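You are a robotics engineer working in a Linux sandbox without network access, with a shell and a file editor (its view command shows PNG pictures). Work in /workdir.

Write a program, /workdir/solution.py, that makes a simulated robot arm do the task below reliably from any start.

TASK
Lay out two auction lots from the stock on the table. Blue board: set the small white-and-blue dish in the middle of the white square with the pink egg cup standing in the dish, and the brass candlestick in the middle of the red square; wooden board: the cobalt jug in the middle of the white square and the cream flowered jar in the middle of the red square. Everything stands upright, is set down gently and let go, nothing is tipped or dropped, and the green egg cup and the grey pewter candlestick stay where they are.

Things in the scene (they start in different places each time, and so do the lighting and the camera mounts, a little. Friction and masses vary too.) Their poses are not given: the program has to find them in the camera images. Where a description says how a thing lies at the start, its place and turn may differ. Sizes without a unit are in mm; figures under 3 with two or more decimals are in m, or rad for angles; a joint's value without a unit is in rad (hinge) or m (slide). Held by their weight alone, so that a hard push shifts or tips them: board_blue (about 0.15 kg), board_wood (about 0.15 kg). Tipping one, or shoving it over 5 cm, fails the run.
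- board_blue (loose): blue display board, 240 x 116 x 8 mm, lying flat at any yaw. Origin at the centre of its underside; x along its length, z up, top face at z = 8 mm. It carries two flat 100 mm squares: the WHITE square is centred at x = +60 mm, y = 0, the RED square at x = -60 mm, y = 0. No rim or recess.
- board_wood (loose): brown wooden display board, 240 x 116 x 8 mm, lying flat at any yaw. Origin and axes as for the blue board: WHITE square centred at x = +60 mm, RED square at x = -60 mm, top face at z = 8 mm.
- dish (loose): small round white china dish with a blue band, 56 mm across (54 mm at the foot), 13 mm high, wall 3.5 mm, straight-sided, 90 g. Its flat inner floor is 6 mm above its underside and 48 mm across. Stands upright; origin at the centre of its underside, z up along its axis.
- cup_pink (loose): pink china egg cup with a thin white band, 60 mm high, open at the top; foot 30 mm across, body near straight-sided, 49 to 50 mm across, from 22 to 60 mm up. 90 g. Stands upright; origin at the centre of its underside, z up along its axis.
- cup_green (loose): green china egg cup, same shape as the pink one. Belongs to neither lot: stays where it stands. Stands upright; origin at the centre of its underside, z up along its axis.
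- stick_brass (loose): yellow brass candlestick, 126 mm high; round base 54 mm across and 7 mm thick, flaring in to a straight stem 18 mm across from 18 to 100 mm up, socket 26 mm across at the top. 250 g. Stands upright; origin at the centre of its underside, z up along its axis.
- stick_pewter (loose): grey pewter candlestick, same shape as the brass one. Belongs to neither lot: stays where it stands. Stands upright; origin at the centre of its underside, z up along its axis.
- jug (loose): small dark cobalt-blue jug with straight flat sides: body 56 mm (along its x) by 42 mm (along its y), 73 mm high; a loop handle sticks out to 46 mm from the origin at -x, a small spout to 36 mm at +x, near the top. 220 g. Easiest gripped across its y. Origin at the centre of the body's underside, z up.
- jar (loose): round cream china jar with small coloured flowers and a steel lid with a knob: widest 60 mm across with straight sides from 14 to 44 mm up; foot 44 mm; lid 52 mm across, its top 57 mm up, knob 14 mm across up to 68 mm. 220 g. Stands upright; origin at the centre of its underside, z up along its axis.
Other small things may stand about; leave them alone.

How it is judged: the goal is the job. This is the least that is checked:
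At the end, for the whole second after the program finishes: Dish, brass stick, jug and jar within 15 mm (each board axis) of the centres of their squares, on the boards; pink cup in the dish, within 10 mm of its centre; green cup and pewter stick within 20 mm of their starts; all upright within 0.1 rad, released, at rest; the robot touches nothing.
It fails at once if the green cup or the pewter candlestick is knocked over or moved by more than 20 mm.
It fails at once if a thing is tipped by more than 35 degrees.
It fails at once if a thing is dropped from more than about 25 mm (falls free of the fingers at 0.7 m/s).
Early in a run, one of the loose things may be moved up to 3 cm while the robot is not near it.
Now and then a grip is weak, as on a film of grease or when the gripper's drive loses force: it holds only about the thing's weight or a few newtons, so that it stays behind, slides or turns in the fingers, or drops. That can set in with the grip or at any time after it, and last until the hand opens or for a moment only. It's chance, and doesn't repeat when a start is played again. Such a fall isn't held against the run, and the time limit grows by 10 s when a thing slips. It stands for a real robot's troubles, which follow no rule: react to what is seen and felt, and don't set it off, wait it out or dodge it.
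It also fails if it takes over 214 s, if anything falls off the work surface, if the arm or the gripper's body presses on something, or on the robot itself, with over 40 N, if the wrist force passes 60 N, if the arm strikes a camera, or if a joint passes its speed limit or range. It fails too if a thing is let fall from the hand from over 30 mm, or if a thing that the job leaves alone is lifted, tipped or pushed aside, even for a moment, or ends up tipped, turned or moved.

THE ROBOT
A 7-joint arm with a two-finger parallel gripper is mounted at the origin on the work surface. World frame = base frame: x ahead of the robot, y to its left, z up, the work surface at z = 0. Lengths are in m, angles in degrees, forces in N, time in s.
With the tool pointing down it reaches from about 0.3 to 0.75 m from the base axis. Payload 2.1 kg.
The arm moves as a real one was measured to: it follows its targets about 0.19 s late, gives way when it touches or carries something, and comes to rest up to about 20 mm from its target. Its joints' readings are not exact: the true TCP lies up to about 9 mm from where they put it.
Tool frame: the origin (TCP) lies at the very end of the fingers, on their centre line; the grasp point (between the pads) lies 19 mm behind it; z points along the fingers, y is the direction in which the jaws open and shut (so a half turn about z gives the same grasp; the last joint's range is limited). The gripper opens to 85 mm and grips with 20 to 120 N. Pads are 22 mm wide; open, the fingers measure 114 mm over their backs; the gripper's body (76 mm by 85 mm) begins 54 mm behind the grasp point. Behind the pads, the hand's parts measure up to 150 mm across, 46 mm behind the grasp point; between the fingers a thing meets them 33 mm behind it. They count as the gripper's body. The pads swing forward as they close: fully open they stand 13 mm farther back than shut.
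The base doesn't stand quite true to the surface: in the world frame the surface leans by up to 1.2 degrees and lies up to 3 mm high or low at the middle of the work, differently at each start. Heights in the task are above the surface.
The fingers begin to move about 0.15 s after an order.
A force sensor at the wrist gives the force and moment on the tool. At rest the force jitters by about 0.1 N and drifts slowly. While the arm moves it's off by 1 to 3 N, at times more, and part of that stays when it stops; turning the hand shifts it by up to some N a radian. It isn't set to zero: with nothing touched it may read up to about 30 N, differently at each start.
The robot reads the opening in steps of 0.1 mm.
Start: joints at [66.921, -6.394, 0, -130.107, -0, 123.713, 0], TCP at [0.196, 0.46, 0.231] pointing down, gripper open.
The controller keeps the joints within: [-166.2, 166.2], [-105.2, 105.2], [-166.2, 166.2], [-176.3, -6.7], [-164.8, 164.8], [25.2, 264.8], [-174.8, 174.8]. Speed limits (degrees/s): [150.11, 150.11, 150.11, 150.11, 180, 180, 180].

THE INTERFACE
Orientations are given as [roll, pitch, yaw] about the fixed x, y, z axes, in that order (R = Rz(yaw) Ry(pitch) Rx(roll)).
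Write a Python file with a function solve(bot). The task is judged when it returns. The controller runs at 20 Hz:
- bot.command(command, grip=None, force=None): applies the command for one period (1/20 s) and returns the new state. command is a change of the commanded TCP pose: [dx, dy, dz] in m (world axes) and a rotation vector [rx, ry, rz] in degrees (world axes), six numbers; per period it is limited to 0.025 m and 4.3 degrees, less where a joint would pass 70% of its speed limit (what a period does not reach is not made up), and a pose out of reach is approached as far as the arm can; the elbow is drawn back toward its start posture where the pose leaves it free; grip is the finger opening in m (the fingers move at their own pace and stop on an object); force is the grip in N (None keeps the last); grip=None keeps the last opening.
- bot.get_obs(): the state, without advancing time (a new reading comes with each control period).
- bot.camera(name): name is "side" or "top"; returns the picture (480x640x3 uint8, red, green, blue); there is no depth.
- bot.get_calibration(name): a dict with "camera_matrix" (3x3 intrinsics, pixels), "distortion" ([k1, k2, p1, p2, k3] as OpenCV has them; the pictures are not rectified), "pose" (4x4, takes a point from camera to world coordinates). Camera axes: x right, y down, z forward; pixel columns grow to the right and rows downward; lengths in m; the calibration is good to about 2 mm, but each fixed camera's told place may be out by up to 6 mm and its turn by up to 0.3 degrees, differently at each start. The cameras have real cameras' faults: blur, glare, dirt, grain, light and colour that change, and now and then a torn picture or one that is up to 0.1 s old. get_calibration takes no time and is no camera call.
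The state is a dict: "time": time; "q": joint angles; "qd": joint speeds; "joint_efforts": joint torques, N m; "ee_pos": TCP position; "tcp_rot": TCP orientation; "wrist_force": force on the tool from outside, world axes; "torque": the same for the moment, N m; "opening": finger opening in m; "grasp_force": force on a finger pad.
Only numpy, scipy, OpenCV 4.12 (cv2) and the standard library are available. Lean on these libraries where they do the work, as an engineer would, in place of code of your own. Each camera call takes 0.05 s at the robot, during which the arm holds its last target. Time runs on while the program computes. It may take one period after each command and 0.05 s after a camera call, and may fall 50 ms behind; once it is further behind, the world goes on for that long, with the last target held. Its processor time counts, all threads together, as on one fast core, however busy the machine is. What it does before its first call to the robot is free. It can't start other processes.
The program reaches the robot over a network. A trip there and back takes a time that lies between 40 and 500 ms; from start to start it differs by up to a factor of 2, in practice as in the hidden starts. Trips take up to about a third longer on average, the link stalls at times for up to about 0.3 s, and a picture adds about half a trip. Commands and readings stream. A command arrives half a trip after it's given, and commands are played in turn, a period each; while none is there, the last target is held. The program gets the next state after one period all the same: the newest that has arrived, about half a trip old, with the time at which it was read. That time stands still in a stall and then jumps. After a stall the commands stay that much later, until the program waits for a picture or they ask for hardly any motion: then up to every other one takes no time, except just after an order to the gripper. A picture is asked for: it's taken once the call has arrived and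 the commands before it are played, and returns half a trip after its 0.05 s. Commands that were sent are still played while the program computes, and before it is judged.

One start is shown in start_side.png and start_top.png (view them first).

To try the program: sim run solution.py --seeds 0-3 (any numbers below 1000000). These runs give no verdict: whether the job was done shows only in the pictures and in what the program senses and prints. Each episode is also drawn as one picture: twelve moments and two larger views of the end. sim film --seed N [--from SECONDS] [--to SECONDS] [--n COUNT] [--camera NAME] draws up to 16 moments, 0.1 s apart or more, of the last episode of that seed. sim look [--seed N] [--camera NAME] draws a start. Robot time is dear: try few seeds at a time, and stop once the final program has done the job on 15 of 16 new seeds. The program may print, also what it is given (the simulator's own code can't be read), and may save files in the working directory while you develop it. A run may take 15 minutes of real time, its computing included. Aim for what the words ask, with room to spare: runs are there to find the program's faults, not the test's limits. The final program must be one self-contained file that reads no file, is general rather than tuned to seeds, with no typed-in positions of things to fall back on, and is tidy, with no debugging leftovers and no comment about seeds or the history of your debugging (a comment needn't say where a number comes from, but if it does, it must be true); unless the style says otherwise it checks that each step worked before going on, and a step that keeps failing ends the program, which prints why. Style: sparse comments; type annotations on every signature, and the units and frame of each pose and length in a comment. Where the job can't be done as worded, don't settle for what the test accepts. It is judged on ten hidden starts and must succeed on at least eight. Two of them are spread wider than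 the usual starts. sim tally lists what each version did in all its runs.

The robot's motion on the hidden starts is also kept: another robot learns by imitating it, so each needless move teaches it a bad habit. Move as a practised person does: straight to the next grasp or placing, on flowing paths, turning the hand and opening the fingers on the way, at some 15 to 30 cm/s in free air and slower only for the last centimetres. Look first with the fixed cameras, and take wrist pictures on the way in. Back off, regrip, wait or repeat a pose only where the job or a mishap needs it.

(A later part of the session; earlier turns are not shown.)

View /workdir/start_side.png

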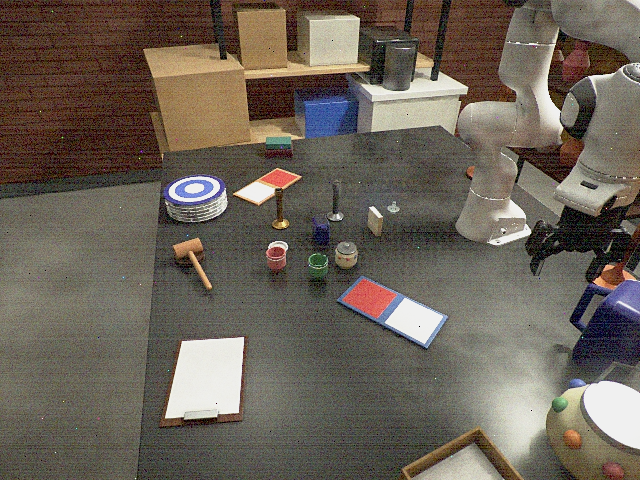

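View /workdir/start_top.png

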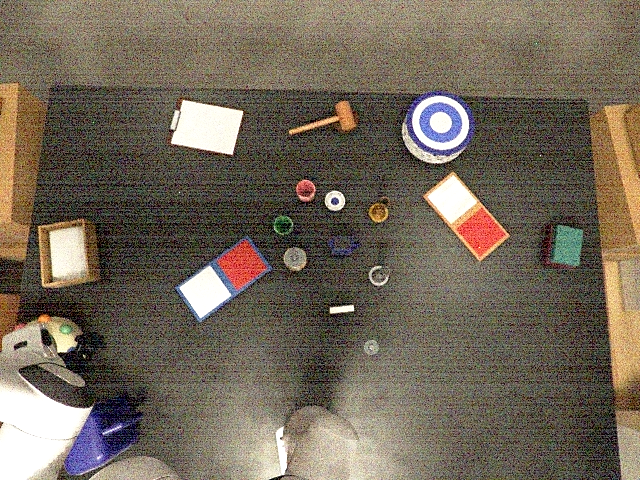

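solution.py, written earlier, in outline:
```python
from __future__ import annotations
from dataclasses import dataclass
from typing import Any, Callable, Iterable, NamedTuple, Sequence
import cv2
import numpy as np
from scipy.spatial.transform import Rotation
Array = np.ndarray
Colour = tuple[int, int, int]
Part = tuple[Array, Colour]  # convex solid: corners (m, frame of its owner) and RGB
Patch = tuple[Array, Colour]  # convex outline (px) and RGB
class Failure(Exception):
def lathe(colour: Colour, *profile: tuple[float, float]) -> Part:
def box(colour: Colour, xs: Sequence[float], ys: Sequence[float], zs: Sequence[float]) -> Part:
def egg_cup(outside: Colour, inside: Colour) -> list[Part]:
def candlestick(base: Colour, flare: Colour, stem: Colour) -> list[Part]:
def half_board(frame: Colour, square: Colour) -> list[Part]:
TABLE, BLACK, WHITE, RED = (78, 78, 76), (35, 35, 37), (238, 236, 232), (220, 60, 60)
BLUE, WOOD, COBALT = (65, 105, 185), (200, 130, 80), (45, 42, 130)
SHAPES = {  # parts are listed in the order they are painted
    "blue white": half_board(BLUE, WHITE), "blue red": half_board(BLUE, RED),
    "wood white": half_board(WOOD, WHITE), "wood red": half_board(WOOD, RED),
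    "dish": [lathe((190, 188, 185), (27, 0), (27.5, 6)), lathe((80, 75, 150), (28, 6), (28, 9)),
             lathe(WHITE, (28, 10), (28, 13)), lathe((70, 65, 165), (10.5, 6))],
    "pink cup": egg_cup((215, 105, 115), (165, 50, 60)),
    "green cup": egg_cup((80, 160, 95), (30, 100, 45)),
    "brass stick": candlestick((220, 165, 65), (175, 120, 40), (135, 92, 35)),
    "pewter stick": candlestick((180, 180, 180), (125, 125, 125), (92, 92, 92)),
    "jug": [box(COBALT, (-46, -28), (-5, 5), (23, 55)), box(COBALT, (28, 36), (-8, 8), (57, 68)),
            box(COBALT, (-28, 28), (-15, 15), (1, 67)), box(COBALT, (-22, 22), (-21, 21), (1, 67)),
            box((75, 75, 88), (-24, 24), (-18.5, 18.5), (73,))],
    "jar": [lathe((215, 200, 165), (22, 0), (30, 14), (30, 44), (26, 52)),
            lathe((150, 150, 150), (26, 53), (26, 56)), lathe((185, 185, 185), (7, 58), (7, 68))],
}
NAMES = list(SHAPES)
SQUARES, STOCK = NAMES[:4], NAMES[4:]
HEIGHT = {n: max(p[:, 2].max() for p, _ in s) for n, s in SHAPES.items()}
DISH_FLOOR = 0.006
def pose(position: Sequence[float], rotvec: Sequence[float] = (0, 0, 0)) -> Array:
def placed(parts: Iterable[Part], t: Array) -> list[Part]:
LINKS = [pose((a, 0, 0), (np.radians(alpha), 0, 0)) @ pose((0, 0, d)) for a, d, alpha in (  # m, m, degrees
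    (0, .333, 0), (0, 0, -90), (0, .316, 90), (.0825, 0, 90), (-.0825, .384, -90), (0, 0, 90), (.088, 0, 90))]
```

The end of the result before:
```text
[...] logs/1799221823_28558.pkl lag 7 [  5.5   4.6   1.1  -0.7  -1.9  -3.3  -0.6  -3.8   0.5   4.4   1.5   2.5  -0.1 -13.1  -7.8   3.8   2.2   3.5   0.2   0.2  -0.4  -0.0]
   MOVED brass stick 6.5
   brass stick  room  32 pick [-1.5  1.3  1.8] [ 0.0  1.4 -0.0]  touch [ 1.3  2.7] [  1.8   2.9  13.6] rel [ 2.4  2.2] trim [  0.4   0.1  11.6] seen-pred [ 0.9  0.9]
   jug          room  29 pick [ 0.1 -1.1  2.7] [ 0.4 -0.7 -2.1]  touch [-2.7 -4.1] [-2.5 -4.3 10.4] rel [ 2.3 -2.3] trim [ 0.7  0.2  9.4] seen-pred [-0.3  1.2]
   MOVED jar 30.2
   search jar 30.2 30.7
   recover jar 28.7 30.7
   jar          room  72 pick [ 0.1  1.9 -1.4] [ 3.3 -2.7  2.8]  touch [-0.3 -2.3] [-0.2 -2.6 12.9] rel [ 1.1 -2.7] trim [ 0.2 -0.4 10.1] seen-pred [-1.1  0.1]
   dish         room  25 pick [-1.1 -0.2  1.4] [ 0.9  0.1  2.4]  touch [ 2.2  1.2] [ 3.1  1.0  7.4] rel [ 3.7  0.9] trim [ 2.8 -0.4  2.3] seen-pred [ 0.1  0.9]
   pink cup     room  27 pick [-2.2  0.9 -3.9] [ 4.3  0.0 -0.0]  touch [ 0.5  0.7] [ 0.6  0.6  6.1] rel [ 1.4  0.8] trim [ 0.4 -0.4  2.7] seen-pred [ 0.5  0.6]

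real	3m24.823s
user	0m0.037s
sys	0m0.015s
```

```bash
cd /workdir; cat > dev/st.py <<'E'
import pickle,numpy as np,sys
np.set_printoptions(precision=1,suppress=True,linewidth=200,floatmode='fixed')
d=pickle.load(open(sys.argv[1],'rb'));t0,t1=map(float,sys.argv[2:4]);st=int(sys.argv[4]) if len(sys.argv)>4 else 1
F0=d['steps'][0][0]['wrist_force']
for i,s in enumerate(d['steps']):
    o=s[0]
    if t0<=o['time']<=t1 and i%st==0:print(i,'%.2f'%o['time'],o['ee_pos']*1e3,s[1][:3]*1e3,'trim',s[2][:3]*1e3,'F',o['wrist_force']-F0,round(o['opening']*1e3,1),round(o['grasp_force'],1))
E
python3 dev/an.py logs/1799221823_28558.pkl | grep -E "jar'|'jar"; python3 dev/st.py logs/1799221823_28558.pkl 27 30.5; python3 dev/an.py logs/1799221708_82886.pkl | grep -m1 touch;  python3 dev/replay.py 8 v | grep -E "touch|brass|logs"; sim tally | tail -2
```

```text
  5.9-  6.5   79 look ['blued', 'blute', 'brack', 'dissh', 'greup', 'jarar', 'jugug', 'pewck', 'pinup', 'wooed', 'woote']
 12.8- 13.2  196 look ['blute', 'dissh', 'greup', 'jarar', 'jugug', 'pewck', 'pinup', 'wooed', 'woote']
 21.6- 21.9  348 look ['blued', 'blute', 'brack', 'dissh', 'greup', 'jarar', 'pewck', 'pinup', 'wooed']
 25.5- 25.9  419 look ['blued', 'blute', 'brack', 'dissh', 'greup', 'jarar', 'jugug', 'pewck', 'pinup', 'wooed', 'woote']
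 27.0- 27.6  446 close ['jar']
 22.1- 27.6  446 pick ('jar', array([ 569.3, -201.7,   18.9,   65.6]), 85, 76)
 30.2- 30.2  497 put ('jar', array([ 0.6, -0.2]))
 30.2- 30.7  497 look ['jarar']
 30.2- 30.7  497 search ['jar', [array([ 0.6, -0.2]), array([ 0.6, -0.2])]]
 28.7- 30.7  497 recover ['jar', array([ 0.6, -0.2])]
 31.7- 32.0  515 look ['blued', 'blute', 'brack', 'dissh', 'greup', 'jarar', 'jugug', 'pewck', 'pinup', 'wooed', 'woote']
 33.8- 34.4  555 close ['jar']
 30.7- 34.4  555 pick ('jar', array([ 572.1, -201.1,   19. ,   73.1]), 85, 72)
 38.9- 39.5  648 let_go ['jar', 0.08399999999999999]
 41.4- 41.7  685 look ['dissh', 'greup', 'jarar', 'jugug', 'pewck', 'pinup', 'wooed', 'woote']
 48.2- 48.5  806 look ['greup', 'jarar', 'jugug', 'pewck', 'pinup', 'wooed', 'woote']
 50.5- 50.8  844 look ['blued', 'brack', 'greup', 'jarar', 'jugug', 'pewck', 'pinup', 'wooed', 'woote']
 55.9- 56.2  938 look ['greup', 'jarar', 'jugug', 'pewck', 'wooed', 'woote']
 57.1- 57.4  956 look ['blued', 'blute', 'brack', 'dissh', 'greup', 'jarar', 'jugug', 'pewck', 'pinup', 'wooed', 'woote']
439 27.01 [ 566.7 -204.4   19.9] [ 568.2 -206.4   20.2] trim [ 6.9 -2.4  1.6] F [ 0.1 -0.2 -0.8] 85.0 0.0
440 27.07 [ 566.9 -204.9   16.6] [ 568.2 -206.4   20.2] trim [ 6.9 -2.4  1.6] F [ 0.3 -0.4 -0.7] 85.0 0.0
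441 27.42 [ 571.4 -207.0   17.3] [ 568.2 -206.4   20.2] trim [ 6.9 -2.4  1.6] F [ 0.3 -0.2 -0.0] 76.1 0.0
442 27.47 [ 571.6 -207.0   17.4] [ 568.2 -206.4   20.2] trim [ 6.9 -2.4  1.6] F [ 0.5 -0.1 -0.0] 69.4 0.0
443 27.52 [ 571.6 -207.0   17.4] [ 568.2 -206.4   20.2] trim [ 6.9 -2.4  1.6] F [ 0.2 -0.1 -0.2] 61.0 0.0
444 27.57 [ 572.2 -207.1   18.1] [ 568.2 -206.4   20.2] trim [ 6.9 -2.4  1.6] F [ 1.4 -1.0 -0.1] 58.0 50.5
445 27.62 [ 572.8 -207.3   18.5] [ 568.2 -206.4   20.2] trim [ 6.9 -2.4  1.6] F [ 0.3 -0.3 -1.7] 58.0 50.5
446 27.68 [ 572.6 -207.1   18.1] [ 568.2 -206.4   20.6] trim [ 5.7 -2.2  2.0] F [ 0.0 -0.1 -2.0] 58.0 50.5
447 27.72 [ 572.5 -207.0   17.8] [ 568.3 -206.4   22.5] trim [ 4.9 -2.1  2.5] F [-0.5  0.1 -0.6] 58.0 50.7
448 27.75 [ 572.6 -207.0   17.8] [ 568.4 -206.4   26.6] trim [ 4.3 -2.0  2.9] F [ 0.3 -0.4  0.2] 58.0 50.9
449 27.81 [ 572.6 -207.0   17.8] [ 568.8 -206.1   32.6] trim [ 3.9 -2.0  3.2] F [ 0.2 -0.2 -1.4] 58.6 22.7
450 27.88 [ 572.6 -206.9   17.7] [ 569.4 -205.6   39.6] trim [ 3.5 -1.9  3.4] F [ 0.1 -0.3 -0.7] 58.7 15.7
451 27.93 [ 572.6 -206.9   17.7] [ 570.5 -204.7   46.5] trim [ 3.1 -1.9  3.5] F [ 0.2 -0.3 -0.3] 58.7 15.1
452 27.97 [ 572.6 -206.9   17.7] [ 572.0 -203.4   52.1] trim [ 2.8 -1.9  3.6] F [ 0.2 -0.1 -0.3] 58.7 15.0
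453 28.02 [ 572.3 -206.8   17.9] [ 574.0 -201.6   55.8] trim [ 2.5 -1.8  3.6] F [ 0.1 -0.1 -2.0] 58.7 14.8
454 28.06 [ 571.4 -206.4   18.6] [ 576.6 -199.3   57.3] trim [ 2.3 -1.8  3.6] F [-0.4 -0.3 -2.4] 58.7 14.3
455 28.12 [ 570.4 -206.1   21.6] [ 579.7 -196.3   57.5] trim [ 2.3 -1.8  3.6] F [ 0.0 -0.6 -2.4] 58.7 12.3
456 28.16 [ 570.1 -206.1   24.2] [ 583.5 -192.8   57.5] trim [ 2.5 -1.9  3.6] F [ 0.4 -0.0 -1.8] 58.7 10.7
457 28.23 [ 570.2 -206.1   31.5] [ 588.0 -188.6   57.5] trim [ 2.8 -2.0  3.6] F [-1.1 -0.2 -1.6] 58.6 8.2
458 28.27 [ 570.8 -205.9   37.0] [ 593.0 -183.7   57.5] trim [ 2.9 -2.0  3.6] F [-0.7 -0.1 -1.8] 58.2 12.3
459 28.31 [ 572.1 -205.4   42.8] [ 598.6 -178.1   57.5] trim [ 2.9 -1.9  3.6] F [-2.0  0.5  6.1] 55.2 9.3
460 28.38 [ 576.1 -204.1   52.8] [ 604.7 -171.8   57.5] trim [ 2.9 -1.9  3.6] F [-0.1 -0.6  0.3] 50.8 15.0
461 28.42 [ 579.4 -202.6   57.1] [ 611.3 -164.8   57.5] trim [ 2.8 -1.9  3.6] F [ 0.3 -1.0  1.8] 45.7 0.0
462 28.47 [ 583.4 -200.0   60.3] [ 618.2 -157.1   57.5] trim [ 2.8 -1.9  3.6] F [-0.0 -1.1  0.6] 37.9 0.0
463 28.52 [ 587.6 -195.5   62.1] [ 625.5 -148.7   57.5] trim [ 2.8 -1.8  3.6] F [-0.1 -1.0  0.1] 28.8 0.0
464 28.57 [ 590.6 -191.4   62.6] [ 633.0 -139.6   57.5] trim [ 2.5 -1.7  3.6] F [ 0.0 -0.6 -0.8] 22.0 0.0
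465 28.61 [ 594.1 -186.7   62.7] [ 640.6 -129.8   57.5] trim [ 2.2 -1.5  3.6] F [-0.5 -0.6 -0.4] 15.3 0.0
466 28.68 [ 600.4 -178.0   62.2] [ 648.2 -119.4   57.5] trim [ 2.0 -1.3  3.4] F [-0.4 -1.0  0.1] 4.6 0.0
467 28.72 [ 605.1 -172.0   61.8] [ 648.2 -119.4   57.5] trim [ 2.0 -1.3  3.4] F [-0.1 -0.3 -0.7] 0.3 0.0
468 28.76 [ 610.1 -165.5   61.4] [ 648.2 -119.4   57.5] trim [ 2.0 -1.3  3.4] F [-0.5 -0.0 -0.2] 0.0 0.0
469 28.81 [ 616.6 -157.2   61.0] [ 648.2 -119.4   57.5] trim [ 2.0 -1.3  3.4] F [-0.6 -1.7  0.1] 0.0 0.0
470 28.88 [ 626.0 -145.1   60.7] [ 648.2 -119.4   57.5] trim [ 2.0 -1.3  3.4] F [-0.7 -1.4 -0.7] 0.0 0.0
471 28.92 [ 632.0 -137.1   60.6] [ 648.2 -119.4   57.5] trim [ 2.0 -1.3  3.4] F [-0.7 -1.4 -0.7] 0.0 0.0
472 28.97 [ 638.8 -127.7   60.4] [ 648.2 -119.4   57.5] trim [ 2.0 -1.3  3.4] F [ 0.9  0.3 -0.2] 0.0 0.0
473 29.00 [ 642.6 -122.4   60.1] [ 648.2 -119.4   57.5] trim [ 2.0 -1.3  3.4] F [0.8 0.7 0.4] 1.4 0.0
474 29.07 [ 648.5 -114.4   58.9] [ 648.2 -119.4   57.5] trim [ 2.0 -1.3  3.4] F [ 0.8  1.3 -0.1] 12.1 0.0
475 29.12 [ 650.2 -112.4   58.2] [ 648.2 -119.4   57.5] trim [ 2.0 -1.3  3.4] F [ 0.7  0.8 -0.1] 18.3 0.0
476 29.17 [ 651.2 -111.8   57.4] [ 648.2 -119.4   57.5] trim [ 2.0 -1.3  3.4] F [ 0.4  0.7 -0.1] 25.8 0.0
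477 29.20 [ 651.5 -112.2   56.9] [ 648.2 -119.4   57.5] trim [ 2.0 -1.3  3.4] F [ 0.1  0.2 -0.4] 30.7 0.0
478 29.27 [ 651.6 -113.4   56.3] [ 648.2 -119.4   57.5] trim [ 2.0 -1.3  3.4] F [ 0.1 -0.3 -0.0] 40.7 0.0
479 29.32 [ 651.5 -114.3   56.2] [ 648.2 -119.4   57.5] trim [ 2.0 -1.3  3.4] F [-0.2 -0.3 -0.6] 48.1 0.0
480 29.36 [ 651.4 -115.0   56.3] [ 648.2 -119.4   57.5] trim [ 2.0 -1.3  3.4] F [-0.2 -0.3  0.2] 54.4 0.0
481 29.42 [ 651.4 -115.6   56.4] [ 648.2 -119.4   57.5] trim [ 2.0 -1.3  3.4] F [ 0.1 -0.2 -0.1] 62.9 0.0
482 29.48 [ 651.5 -115.9   56.5] [ 648.2 -119.4   57.5] trim [ 2.0 -1.3  3.4] F [-0.0 -0.5 -0.2] 71.1 0.0
483 29.52 [ 651.6 -116.0   56.6] [ 648.2 -119.4   57.5] trim [ 2.0 -1.3  3.4] F [-0.2 -0.2 -0.1] 77.8 0.0
484 29.56 [ 651.6 -116.0   56.6] [ 648.2 -119.4   57.8] trim [ 1.2 -2.2  3.6] F [ 0.0 -0.2 -0.1] 82.2 0.0
485 29.61 [ 651.7 -116.0   56.7] [ 648.2 -119.4   59.4] trim [ 0.5 -2.8  3.8] F [-0.0 -0.2 -0.0] 84.0 0.0
486 29.68 [ 651.7 -116.0   56.7] [ 648.2 -119.4   63.1] trim [ 0.1 -3.3  3.9] F [-0.2 -0.3 -0.0] 84.0 0.0
487 29.72 [ 651.6 -116.1   56.7] [ 648.2 -119.4   69.0] trim [-0.3 -3.7  4.0] F [-0.0 -0.4 -0.1] 84.0 0.0
488 29.76 [ 651.7 -116.0   56.7] [ 648.2 -119.4   76.7] trim [-0.6 -3.9  4.1] F [-0.2 -0.3  0.1] 84.0 0.0
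489 29.82 [ 651.7 -116.0   56.7] [ 648.2 -119.4   85.6] trim [-0.8 -4.1  4.1] F [-0.1 -0.2 -0.1] 84.0 0.0
490 29.87 [ 651.6 -116.1   56.7] [ 648.2 -119.4   94.8] trim [-1.0 -4.4  4.2] F [-0.2 -0.3 -0.0] 84.0 0.0
491 29.92 [ 651.5 -116.3   56.8] [ 648.2 -119.3  103.4] trim [-1.3 -4.6  4.2] F [-0.1 -0.0 -0.2] 84.0 0.0
492 29.97 [ 651.3 -116.7   57.6] [ 648.2 -119.3  110.7] trim [-1.5 -4.7  4.2] F [ 0.1  0.3 -0.9] 84.0 0.0
493 30.02 [ 650.9 -117.1   59.7] [ 648.2 -119.3  116.0] trim [-1.6 -4.8  4.2] F [ 0.2  0.2 -1.3] 84.0 0.0
494 30.07 [ 650.7 -117.5   63.5] [ 648.2 -119.3  119.1] trim [-1.7 -4.8  4.3] F [-0.1  0.3 -1.0] 84.0 0.0
495 30.11 [ 650.6 -117.9   68.2] [ 648.2 -119.3  120.2] trim [-1.8 -4.8  4.3] F [ 0.1  0.1 -1.4] 84.0 0.0
496 30.17 [ 650.8 -118.4   76.8] [ 648.2 -119.3  120.3] trim [-1.9 -4.8  4.3] F [ 0.9 -0.1 -0.8] 84.0 0.0
 10.6- 11.1  149 touch_down [array([ 0.6, -0.2,  0.1,  1.2])]
    hold brass stick [-1.3  0.7 93.6]
    touch z [ 0.2]
    brass stick side [ 5.6  3.9]
    touch z [-0.4]
    touch z [-0.1]
    touch z [ 0.0]
    touch z [ 0.1]
logs/1799221708_82886.pkl [-0.0  0.9  0.6  1.0] [ 1.6  2.7  1.6  2.2] [ 4.0  1.7  5.9 -0.4  3.1  1.3 -0.0] [ 2.8  2.6  3.0  2.9  3.8  3.5  4.0]
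    hold brass stick [-2.4 -1.0 89.7]
    touch z [ 0.7]
    brass stick side [-1.6  1.0]
    touch z [-1.0]
    touch z [-1.4]
    touch z [ 0.5]
    touch z [ 1.2]
logs/1799221709_10164.pkl [ 0.1  1.7  1.3 -0.6] [ 1.3  2.3  1.0  1.8] [ 2.3 -0.1  3.1 -1.3  1.8 -1.9  0.0] [ 2.9  2.8  2.9  2.9  3.6  3.3  4.0]
    hold brass stick [-3.0  0.0 91.8]
    touch z [-0.8]
    brass stick side [ 3.8  3.2]
    touch z [ 0.4]
    touch z [ 0.3]
    touch z [-1.6]
    touch z [ 0.7]
logs/1799221714_37803.pkl [-0.7  2.3  1.6 -1.6] [ 1.1  2.0  0.8  1.5] [ 2.2  1.8  4.7 -1.3  2.0  0.0 -0.0] [ 2.5  2.5  2.6  2.7  3.4  3.2  4.0]
    hold brass stick [-3.6  1.9 91.4]
    touch z [ 3.1]
    brass stick side [-0.2  1.2]
    touch z [ 0.4]
    touch z [-0.6]
    touch z [ 1.2]
    touch z [ 0.3]
logs/1799221714_97602.pkl [-0.7  2.6  1.3 -1.1] [ 1.0  1.8  0.7  1.3] [ 3.4  1.9  5.2  0.7  0.5 -1.4  0.0] [ 2.6  2.5  2.6  2.6  3.3  3.1  4.0]
    hold brass stick [-2.6 -0.1 91.4]
    touch z [ 1.7]
    brass stick side [-1.9 -0.1]
    touch z [-1.0]
    touch z [ 0.5]
    touch z [-0.2]
    touch z [-0.7]
logs/1799221792_5517.pkl [-0.8  2.6  1.1 -1.6] [ 0.9  1.6  0.6  1.2] [ 4.1 -0.8  4.6 -1.2  0.6 -0.6  0.1] [ 2.7  2.7  2.7  2.6  3.3  3.3  4.0]
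    hold brass stick [  1.6   1.1  89.9]
    touch z [ 1.8]
    brass stick side [-1.2  3.5]
    touch z [-1.8]
    touch z [ 0.7]
    touch z [-1.3]
    touch z [-0.7]
logs/1799221795_35893.pkl [-0.6  2.3  1.4 -1.7] [ 0.8  1.5  0.6  1.1] [ 3.0  3.2  5.4 -0.1  3.9 -0.6  0.1] [ 2.5  2.4  2.6  2.7  3.2  3.2  4.0]
    hold brass stick [-1.0  2.2 90.8]
    touch z [ 0.2]
    brass stick side [ 5.0 -0.2]
    touch z [-0.3]
    touch z [ 0.9]
    touch z [-0.6]
    touch z [ 0.2]
logs/1799221806_54789.pkl [-0.5  2.0  1.3 -1.2] [ 0.8  1.4  0.5  1.0] [ 3.4  1.8  5.9 -0.2  0.8  1.0  0.0] [ 2.6  2.5  2.8  2.7  3.5  3.1  4.0]
    hold brass stick [-3.7  1.6 91.6]
    touch z [ 0.9]
    brass stick top [ 0.6 -0.0]
    touch z [-0.2]
version 5, dev/logged.py: 8 runs, on seeds 5-12; peak wrist force 15 N, highest fall 0 mm, largest shift of a thing to be left alone 0 mm
The program as it stands hasn't run.
Traceback (most recent call last):
  File "/workdir/dev/replay.py", line 58, in <module>
    sc=replay(f,m,C);m=sc.x[EX];C=sc.cov[np.ix_(EX,EX)];print(f,m*1e3,np.sqrt(np.diag(C))*1e3,sc.x[15:22]*1e3,np.sqrt(np.diag(sc.cov))[15:22]*1e3)
  File "/workdir/dev/replay.py", line 43, in replay
    if t=='rm':sc.standing.remove(a)
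               ~~~~~~~~~~~~~~~~~~^^^
ValueError: list.remove(x): x not in list
```

```bash
cd /workdir; cat > dev/lat.py <<'E'
import sys;sys.path.insert(0,'.')
import pickle,glob
from solution import *
np.set_printoptions(precision=1,suppress=True,linewidth=200,floatmode='fixed')
A=[];B=[];C=[];prof=[];Z=[];lift=[];cl=[];tc=[];vz=[]
for f in sorted(glob.glob('logs/*'))[-int(sys.argv[1]):]:
    d=pickle.load(open(f,'rb'));S=d['steps']
    ee=np.array([s[0]['ee_pos'] for s in S])*1e3;T=np.array([s[1][:3] for s in S])*1e3;tr=np.array([s[2][:3] for s in S])*1e3;tt=np.array([s[0]['time'] for s in S]);F=np.array([s[0]['wrist_force'][2] for s in S])
    for n,t0,t1,k,a in d['ev']:
        if n=='close':
            nm=a[0];kc=max(i for i in range(k) if S[i][4]>0);dep=(HEIGHT[nm]-ITEMS[nm].tips[0])*1e3+8
            u=T[kc,:2]/np.linalg.norm(T[kc,:2]);R=np.array([u,[-u[1],u[0]]])
            i=[j for j in range(kc-25,k) if ee[j,2]<T[kc,2]+dep];A.append(np.linalg.norm(ee[i,:2]-T[kc,:2],axis=1).max());cl.append(np.r_[R@(ee[k-1,:2]-T[kc,:2]),ee[k-1,2]-T[kc,2],R@tr[kc,:2],tr[kc,2]])
            Z.append((np.linalg.norm(T[kc,:2]),tr[kc,2]-(ee[k-1,2]-T[kc,2])))
            prof.append([np.r_[R@(ee[j,:2]-T[kc,:2]),ee[j,2]-T[kc,2],R@tr[j-7,:2]] for j in range(kc-18,kc+2,2)])
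        if n=='touch_down':
            j=next((j for j in range(k-22,k) if ee[j,2]<ee[k-1,2]+.7),k-1);j0=j-2
            while tt[j0]>tt[j-1]-.02:j0-=1
            vz.append((ee[j0,2]-ee[j-1,2])/(tt[j-1]-tt[j0]));u=T[k-1,:2]/np.linalg.norm(T[k-1,:2]);R=np.array([u,[-u[1],u[0]]])
            tc.append(np.r_[R@(ee[j,:2]-T[k-1,:2]),R@(ee[k,:2]-T[k-1,:2]),R@tr[k-1,:2],tr[k-1,2],ee[j,2]-T[j-7,2]])
        if n=='let_go':
            i=[j for j in range(k,min(k+22,len(S))) if ee[j,2]<ee[k,2]+dep-8];B.append(np.linalg.norm(ee[i,:2]-ee[k,:2],axis=1).max())
P=lambda v:np.percentile(v,[50,90,100])
print('descent lateral',P(A),'retreat lateral',P(B),'contact speed',P(vz))
print('descent profile rad,tan,z,trim');print(np.c_[np.mean(prof,0),np.std(prof,0)])
print('closed err,trim',np.mean(cl,0),np.std(cl,0));print('touch err,after,trim,zerr',np.mean(tc,0),np.std(tc,0))
Z=np.array(Z);print('sag vs r',np.polyfit(Z[:,0]/100-5.5,Z[:,1],1),Z[:,1].std())
E
python3 dev/lat.py 8; python3 dev/st.py logs/1799221708_82886.pkl 9.8 11.6
```

```text
descent lateral [3.0 5.7 6.8] retreat lateral [3.8 5.3 8.3] contact speed [ 19.0 101.4 149.2]
descent profile rad,tan,z,trim
[[-2.4  1.3 47.8  0.1  0.2  7.1  8.0 17.0  0.8  1.0]
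 [-1.1  0.4 43.5  0.2  0.2  4.4  3.6 15.6  0.8  1.1]
 [-0.3  0.9 40.6  0.3  0.2  2.2  2.6 15.9  0.9  1.2]
 [-0.1  0.9 39.2  0.5  0.2  2.2  2.5 17.5  1.1  1.0]
 [ 0.1  0.9 37.0  0.7  0.3  2.3  2.1 18.9  1.3  1.2]
 [ 0.5  0.8 33.2  0.8  0.3  2.5  1.7 18.7  1.5  1.3]
 [ 0.6  0.6 26.4  0.8  0.2  2.5  1.6 15.9  1.6  1.6]
 [ 0.3  0.4 16.9  0.8  0.2  2.2  1.5 11.4  1.8  1.8]
 [-0.2  0.4  8.1  0.7  0.1  1.7  1.3  6.4  2.1  2.0]
 [-0.5  0.3  1.6  0.6 -0.0  1.5  1.1  2.3  2.4  2.1]]
closed err,trim [ 1.4  0.0  0.1  0.8 -0.1  5.3] [2.1 1.2 2.0 2.8 1.9 2.0]
touch err,after,trim,zerr [-2.2 -0.2 -0.9 -0.2  1.7  0.1  4.5 -1.5] [1.8 1.8 1.8 2.0 1.4 1.2 3.4 5.3]
sag vs r [0.4 5.1] 1.9635329251069062
123 9.84 [567.2 -98.8 145.6] [ 570.2 -108.6  179.0] trim [1.6 0.7 8.2] F [ 0.4  0.2 -2.5] 24.7 44.5
124 9.89 [568.0 -98.7 156.6] [ 572.4 -116.8  179.0] trim [1.0 0.9 8.2] F [ 0.7 -0.1 -2.1] 24.7 44.5
125 9.94 [568.6 -98.5 166.4] [ 575.2 -126.9  179.0] trim [0.4 1.0 8.2] F [ 0.4 -0.7 -1.2] 24.7 44.5
126 9.99 [569.0 -98.2 174.4] [ 578.5 -138.6  179.0] trim [-0.1  1.1  8.2] F [ 0.4  0.2 -1.1] 24.7 44.5
127 10.04 [569.2 -98.0 180.1] [ 582.0 -151.5  179.0] trim [-0.3  1.0  8.2] F [-0.3  0.4 -1.2] 24.7 44.5
128 10.09 [569.5 -98.1 183.2] [ 585.7 -164.9  178.5] trim [-0.3  1.0  8.2] F [-0.5  0.6 -1.3] 24.7 44.5
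129 10.14 [570.1 -99.4 184.3] [ 589.5 -178.4  176.6] trim [-0.3  1.0  8.2] F [-0.3  1.2 -2.1] 24.7 44.5
130 10.19 [ 570.3 -102.3  184.0] [ 593.0 -191.3  172.8] trim [-0.3  0.9  8.2] F [-0.4  1.3 -2.6] 24.7 44.5
131 10.24 [ 570.5 -107.2  183.1] [ 596.3 -203.1  167.2] trim [-0.3  0.9  8.2] F [-0.2  1.9 -2.8] 24.7 44.5
132 10.30 [ 571.1 -115.9  182.0] [ 599.2 -213.4  159.9] trim [-0.2  0.8  8.1] F [-0.6  2.1 -2.9] 24.7 44.5
133 10.35 [ 572.2 -125.5  181.3] [ 601.5 -221.9  151.5] trim [-0.2  0.7  8.0] F [-1.0  1.6 -3.8] 24.7 44.5
134 10.38 [ 573.0 -131.1  181.1] [ 603.2 -228.2  142.6] trim [-0.2  0.7  7.6] F [-1.4  0.8 -2.8] 24.7 44.5
135 10.44 [ 576.0 -147.6  180.6] [ 604.4 -232.3  133.8] trim [-0.2  0.6  7.3] F [-0.4  0.2 -2.6] 24.7 44.5
136 10.49 [ 579.3 -161.2  180.1] [ 605.0 -234.6  125.8] trim [-0.2  0.5  7.3] F [-0.3 -0.1 -2.0] 24.7 44.5
137 10.53 [ 582.5 -172.9  179.1] [ 605.2 -235.4  119.3] trim [-0.1  0.5  7.3] F [-0.1 -1.0 -1.0] 24.7 44.5
138 10.58 [ 585.9 -186.4  176.6] [ 605.2 -235.5  114.5] trim [-0.1  0.4  7.3] F [ 0.1 -0.4 -0.6] 24.7 44.5
139 10.61 [ 587.3 -192.8  174.8] [ 605.1 -235.5  111.7] trim [-0.1  0.4  7.3] F [ 0.1 -1.4 -0.6] 24.7 44.5
140 10.70 [ 591.5 -213.9  164.3] [ 605.1 -235.5  110.8] trim [-0.1  0.4  7.3] F [-1.2 -0.8 -1.4] 24.7 44.5
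141 10.73 [ 592.9 -220.2  159.1] [ 605.1 -235.5  109.9] trim [-0.1  0.3  7.2] F [-0.3 -1.2 -1.5] 24.7 44.5
142 10.79 [ 595.0 -229.2  148.2] [ 605.1 -235.5  109.0] trim [-0.1  0.3  7.2] F [-0.0 -1.7 -1.8] 24.7 44.5
143 10.82 [ 595.8 -233.0  141.3] [ 605.1 -235.5  108.1] trim [-0.1  0.3  7.2] F [ 0.5 -1.6 -1.6] 24.7 44.5
144 10.89 [ 596.6 -237.4  127.1] [ 605.1 -235.5  107.2] trim [-0.1  0.3  7.3] F [-0.6 -1.1 -3.5] 24.7 44.5
145 10.94 [ 596.8 -238.4  117.6] [ 605.1 -235.5  106.3] trim [-0.0  0.3  7.3] F [-0.0 -1.4 -4.5] 24.7 44.5
146 10.99 [ 597.2 -237.9  109.9] [ 605.1 -235.5  105.4] trim [-0.0  0.3  7.3] F [ 0.7 -0.2 -4.4] 24.7 44.5
147 11.04 [ 597.6 -236.7  104.4] [ 605.1 -235.5  104.5] trim [1.2 0.7 7.3] F [-0.1  0.3 -4.3] 24.7 44.5
148 11.09 [ 598.4 -235.3  101.3] [ 605.1 -235.5  103.6] trim [2.7 0.8 7.3] F [-8.0 -1.8 24.9] 24.7 47.1
149 11.11 [ 598.9 -235.3  101.6] [ 605.1 -235.5  100.3] trim [2.7 0.8 7.3] F [-0.6  0.3 -3.1] 24.6 44.8
```

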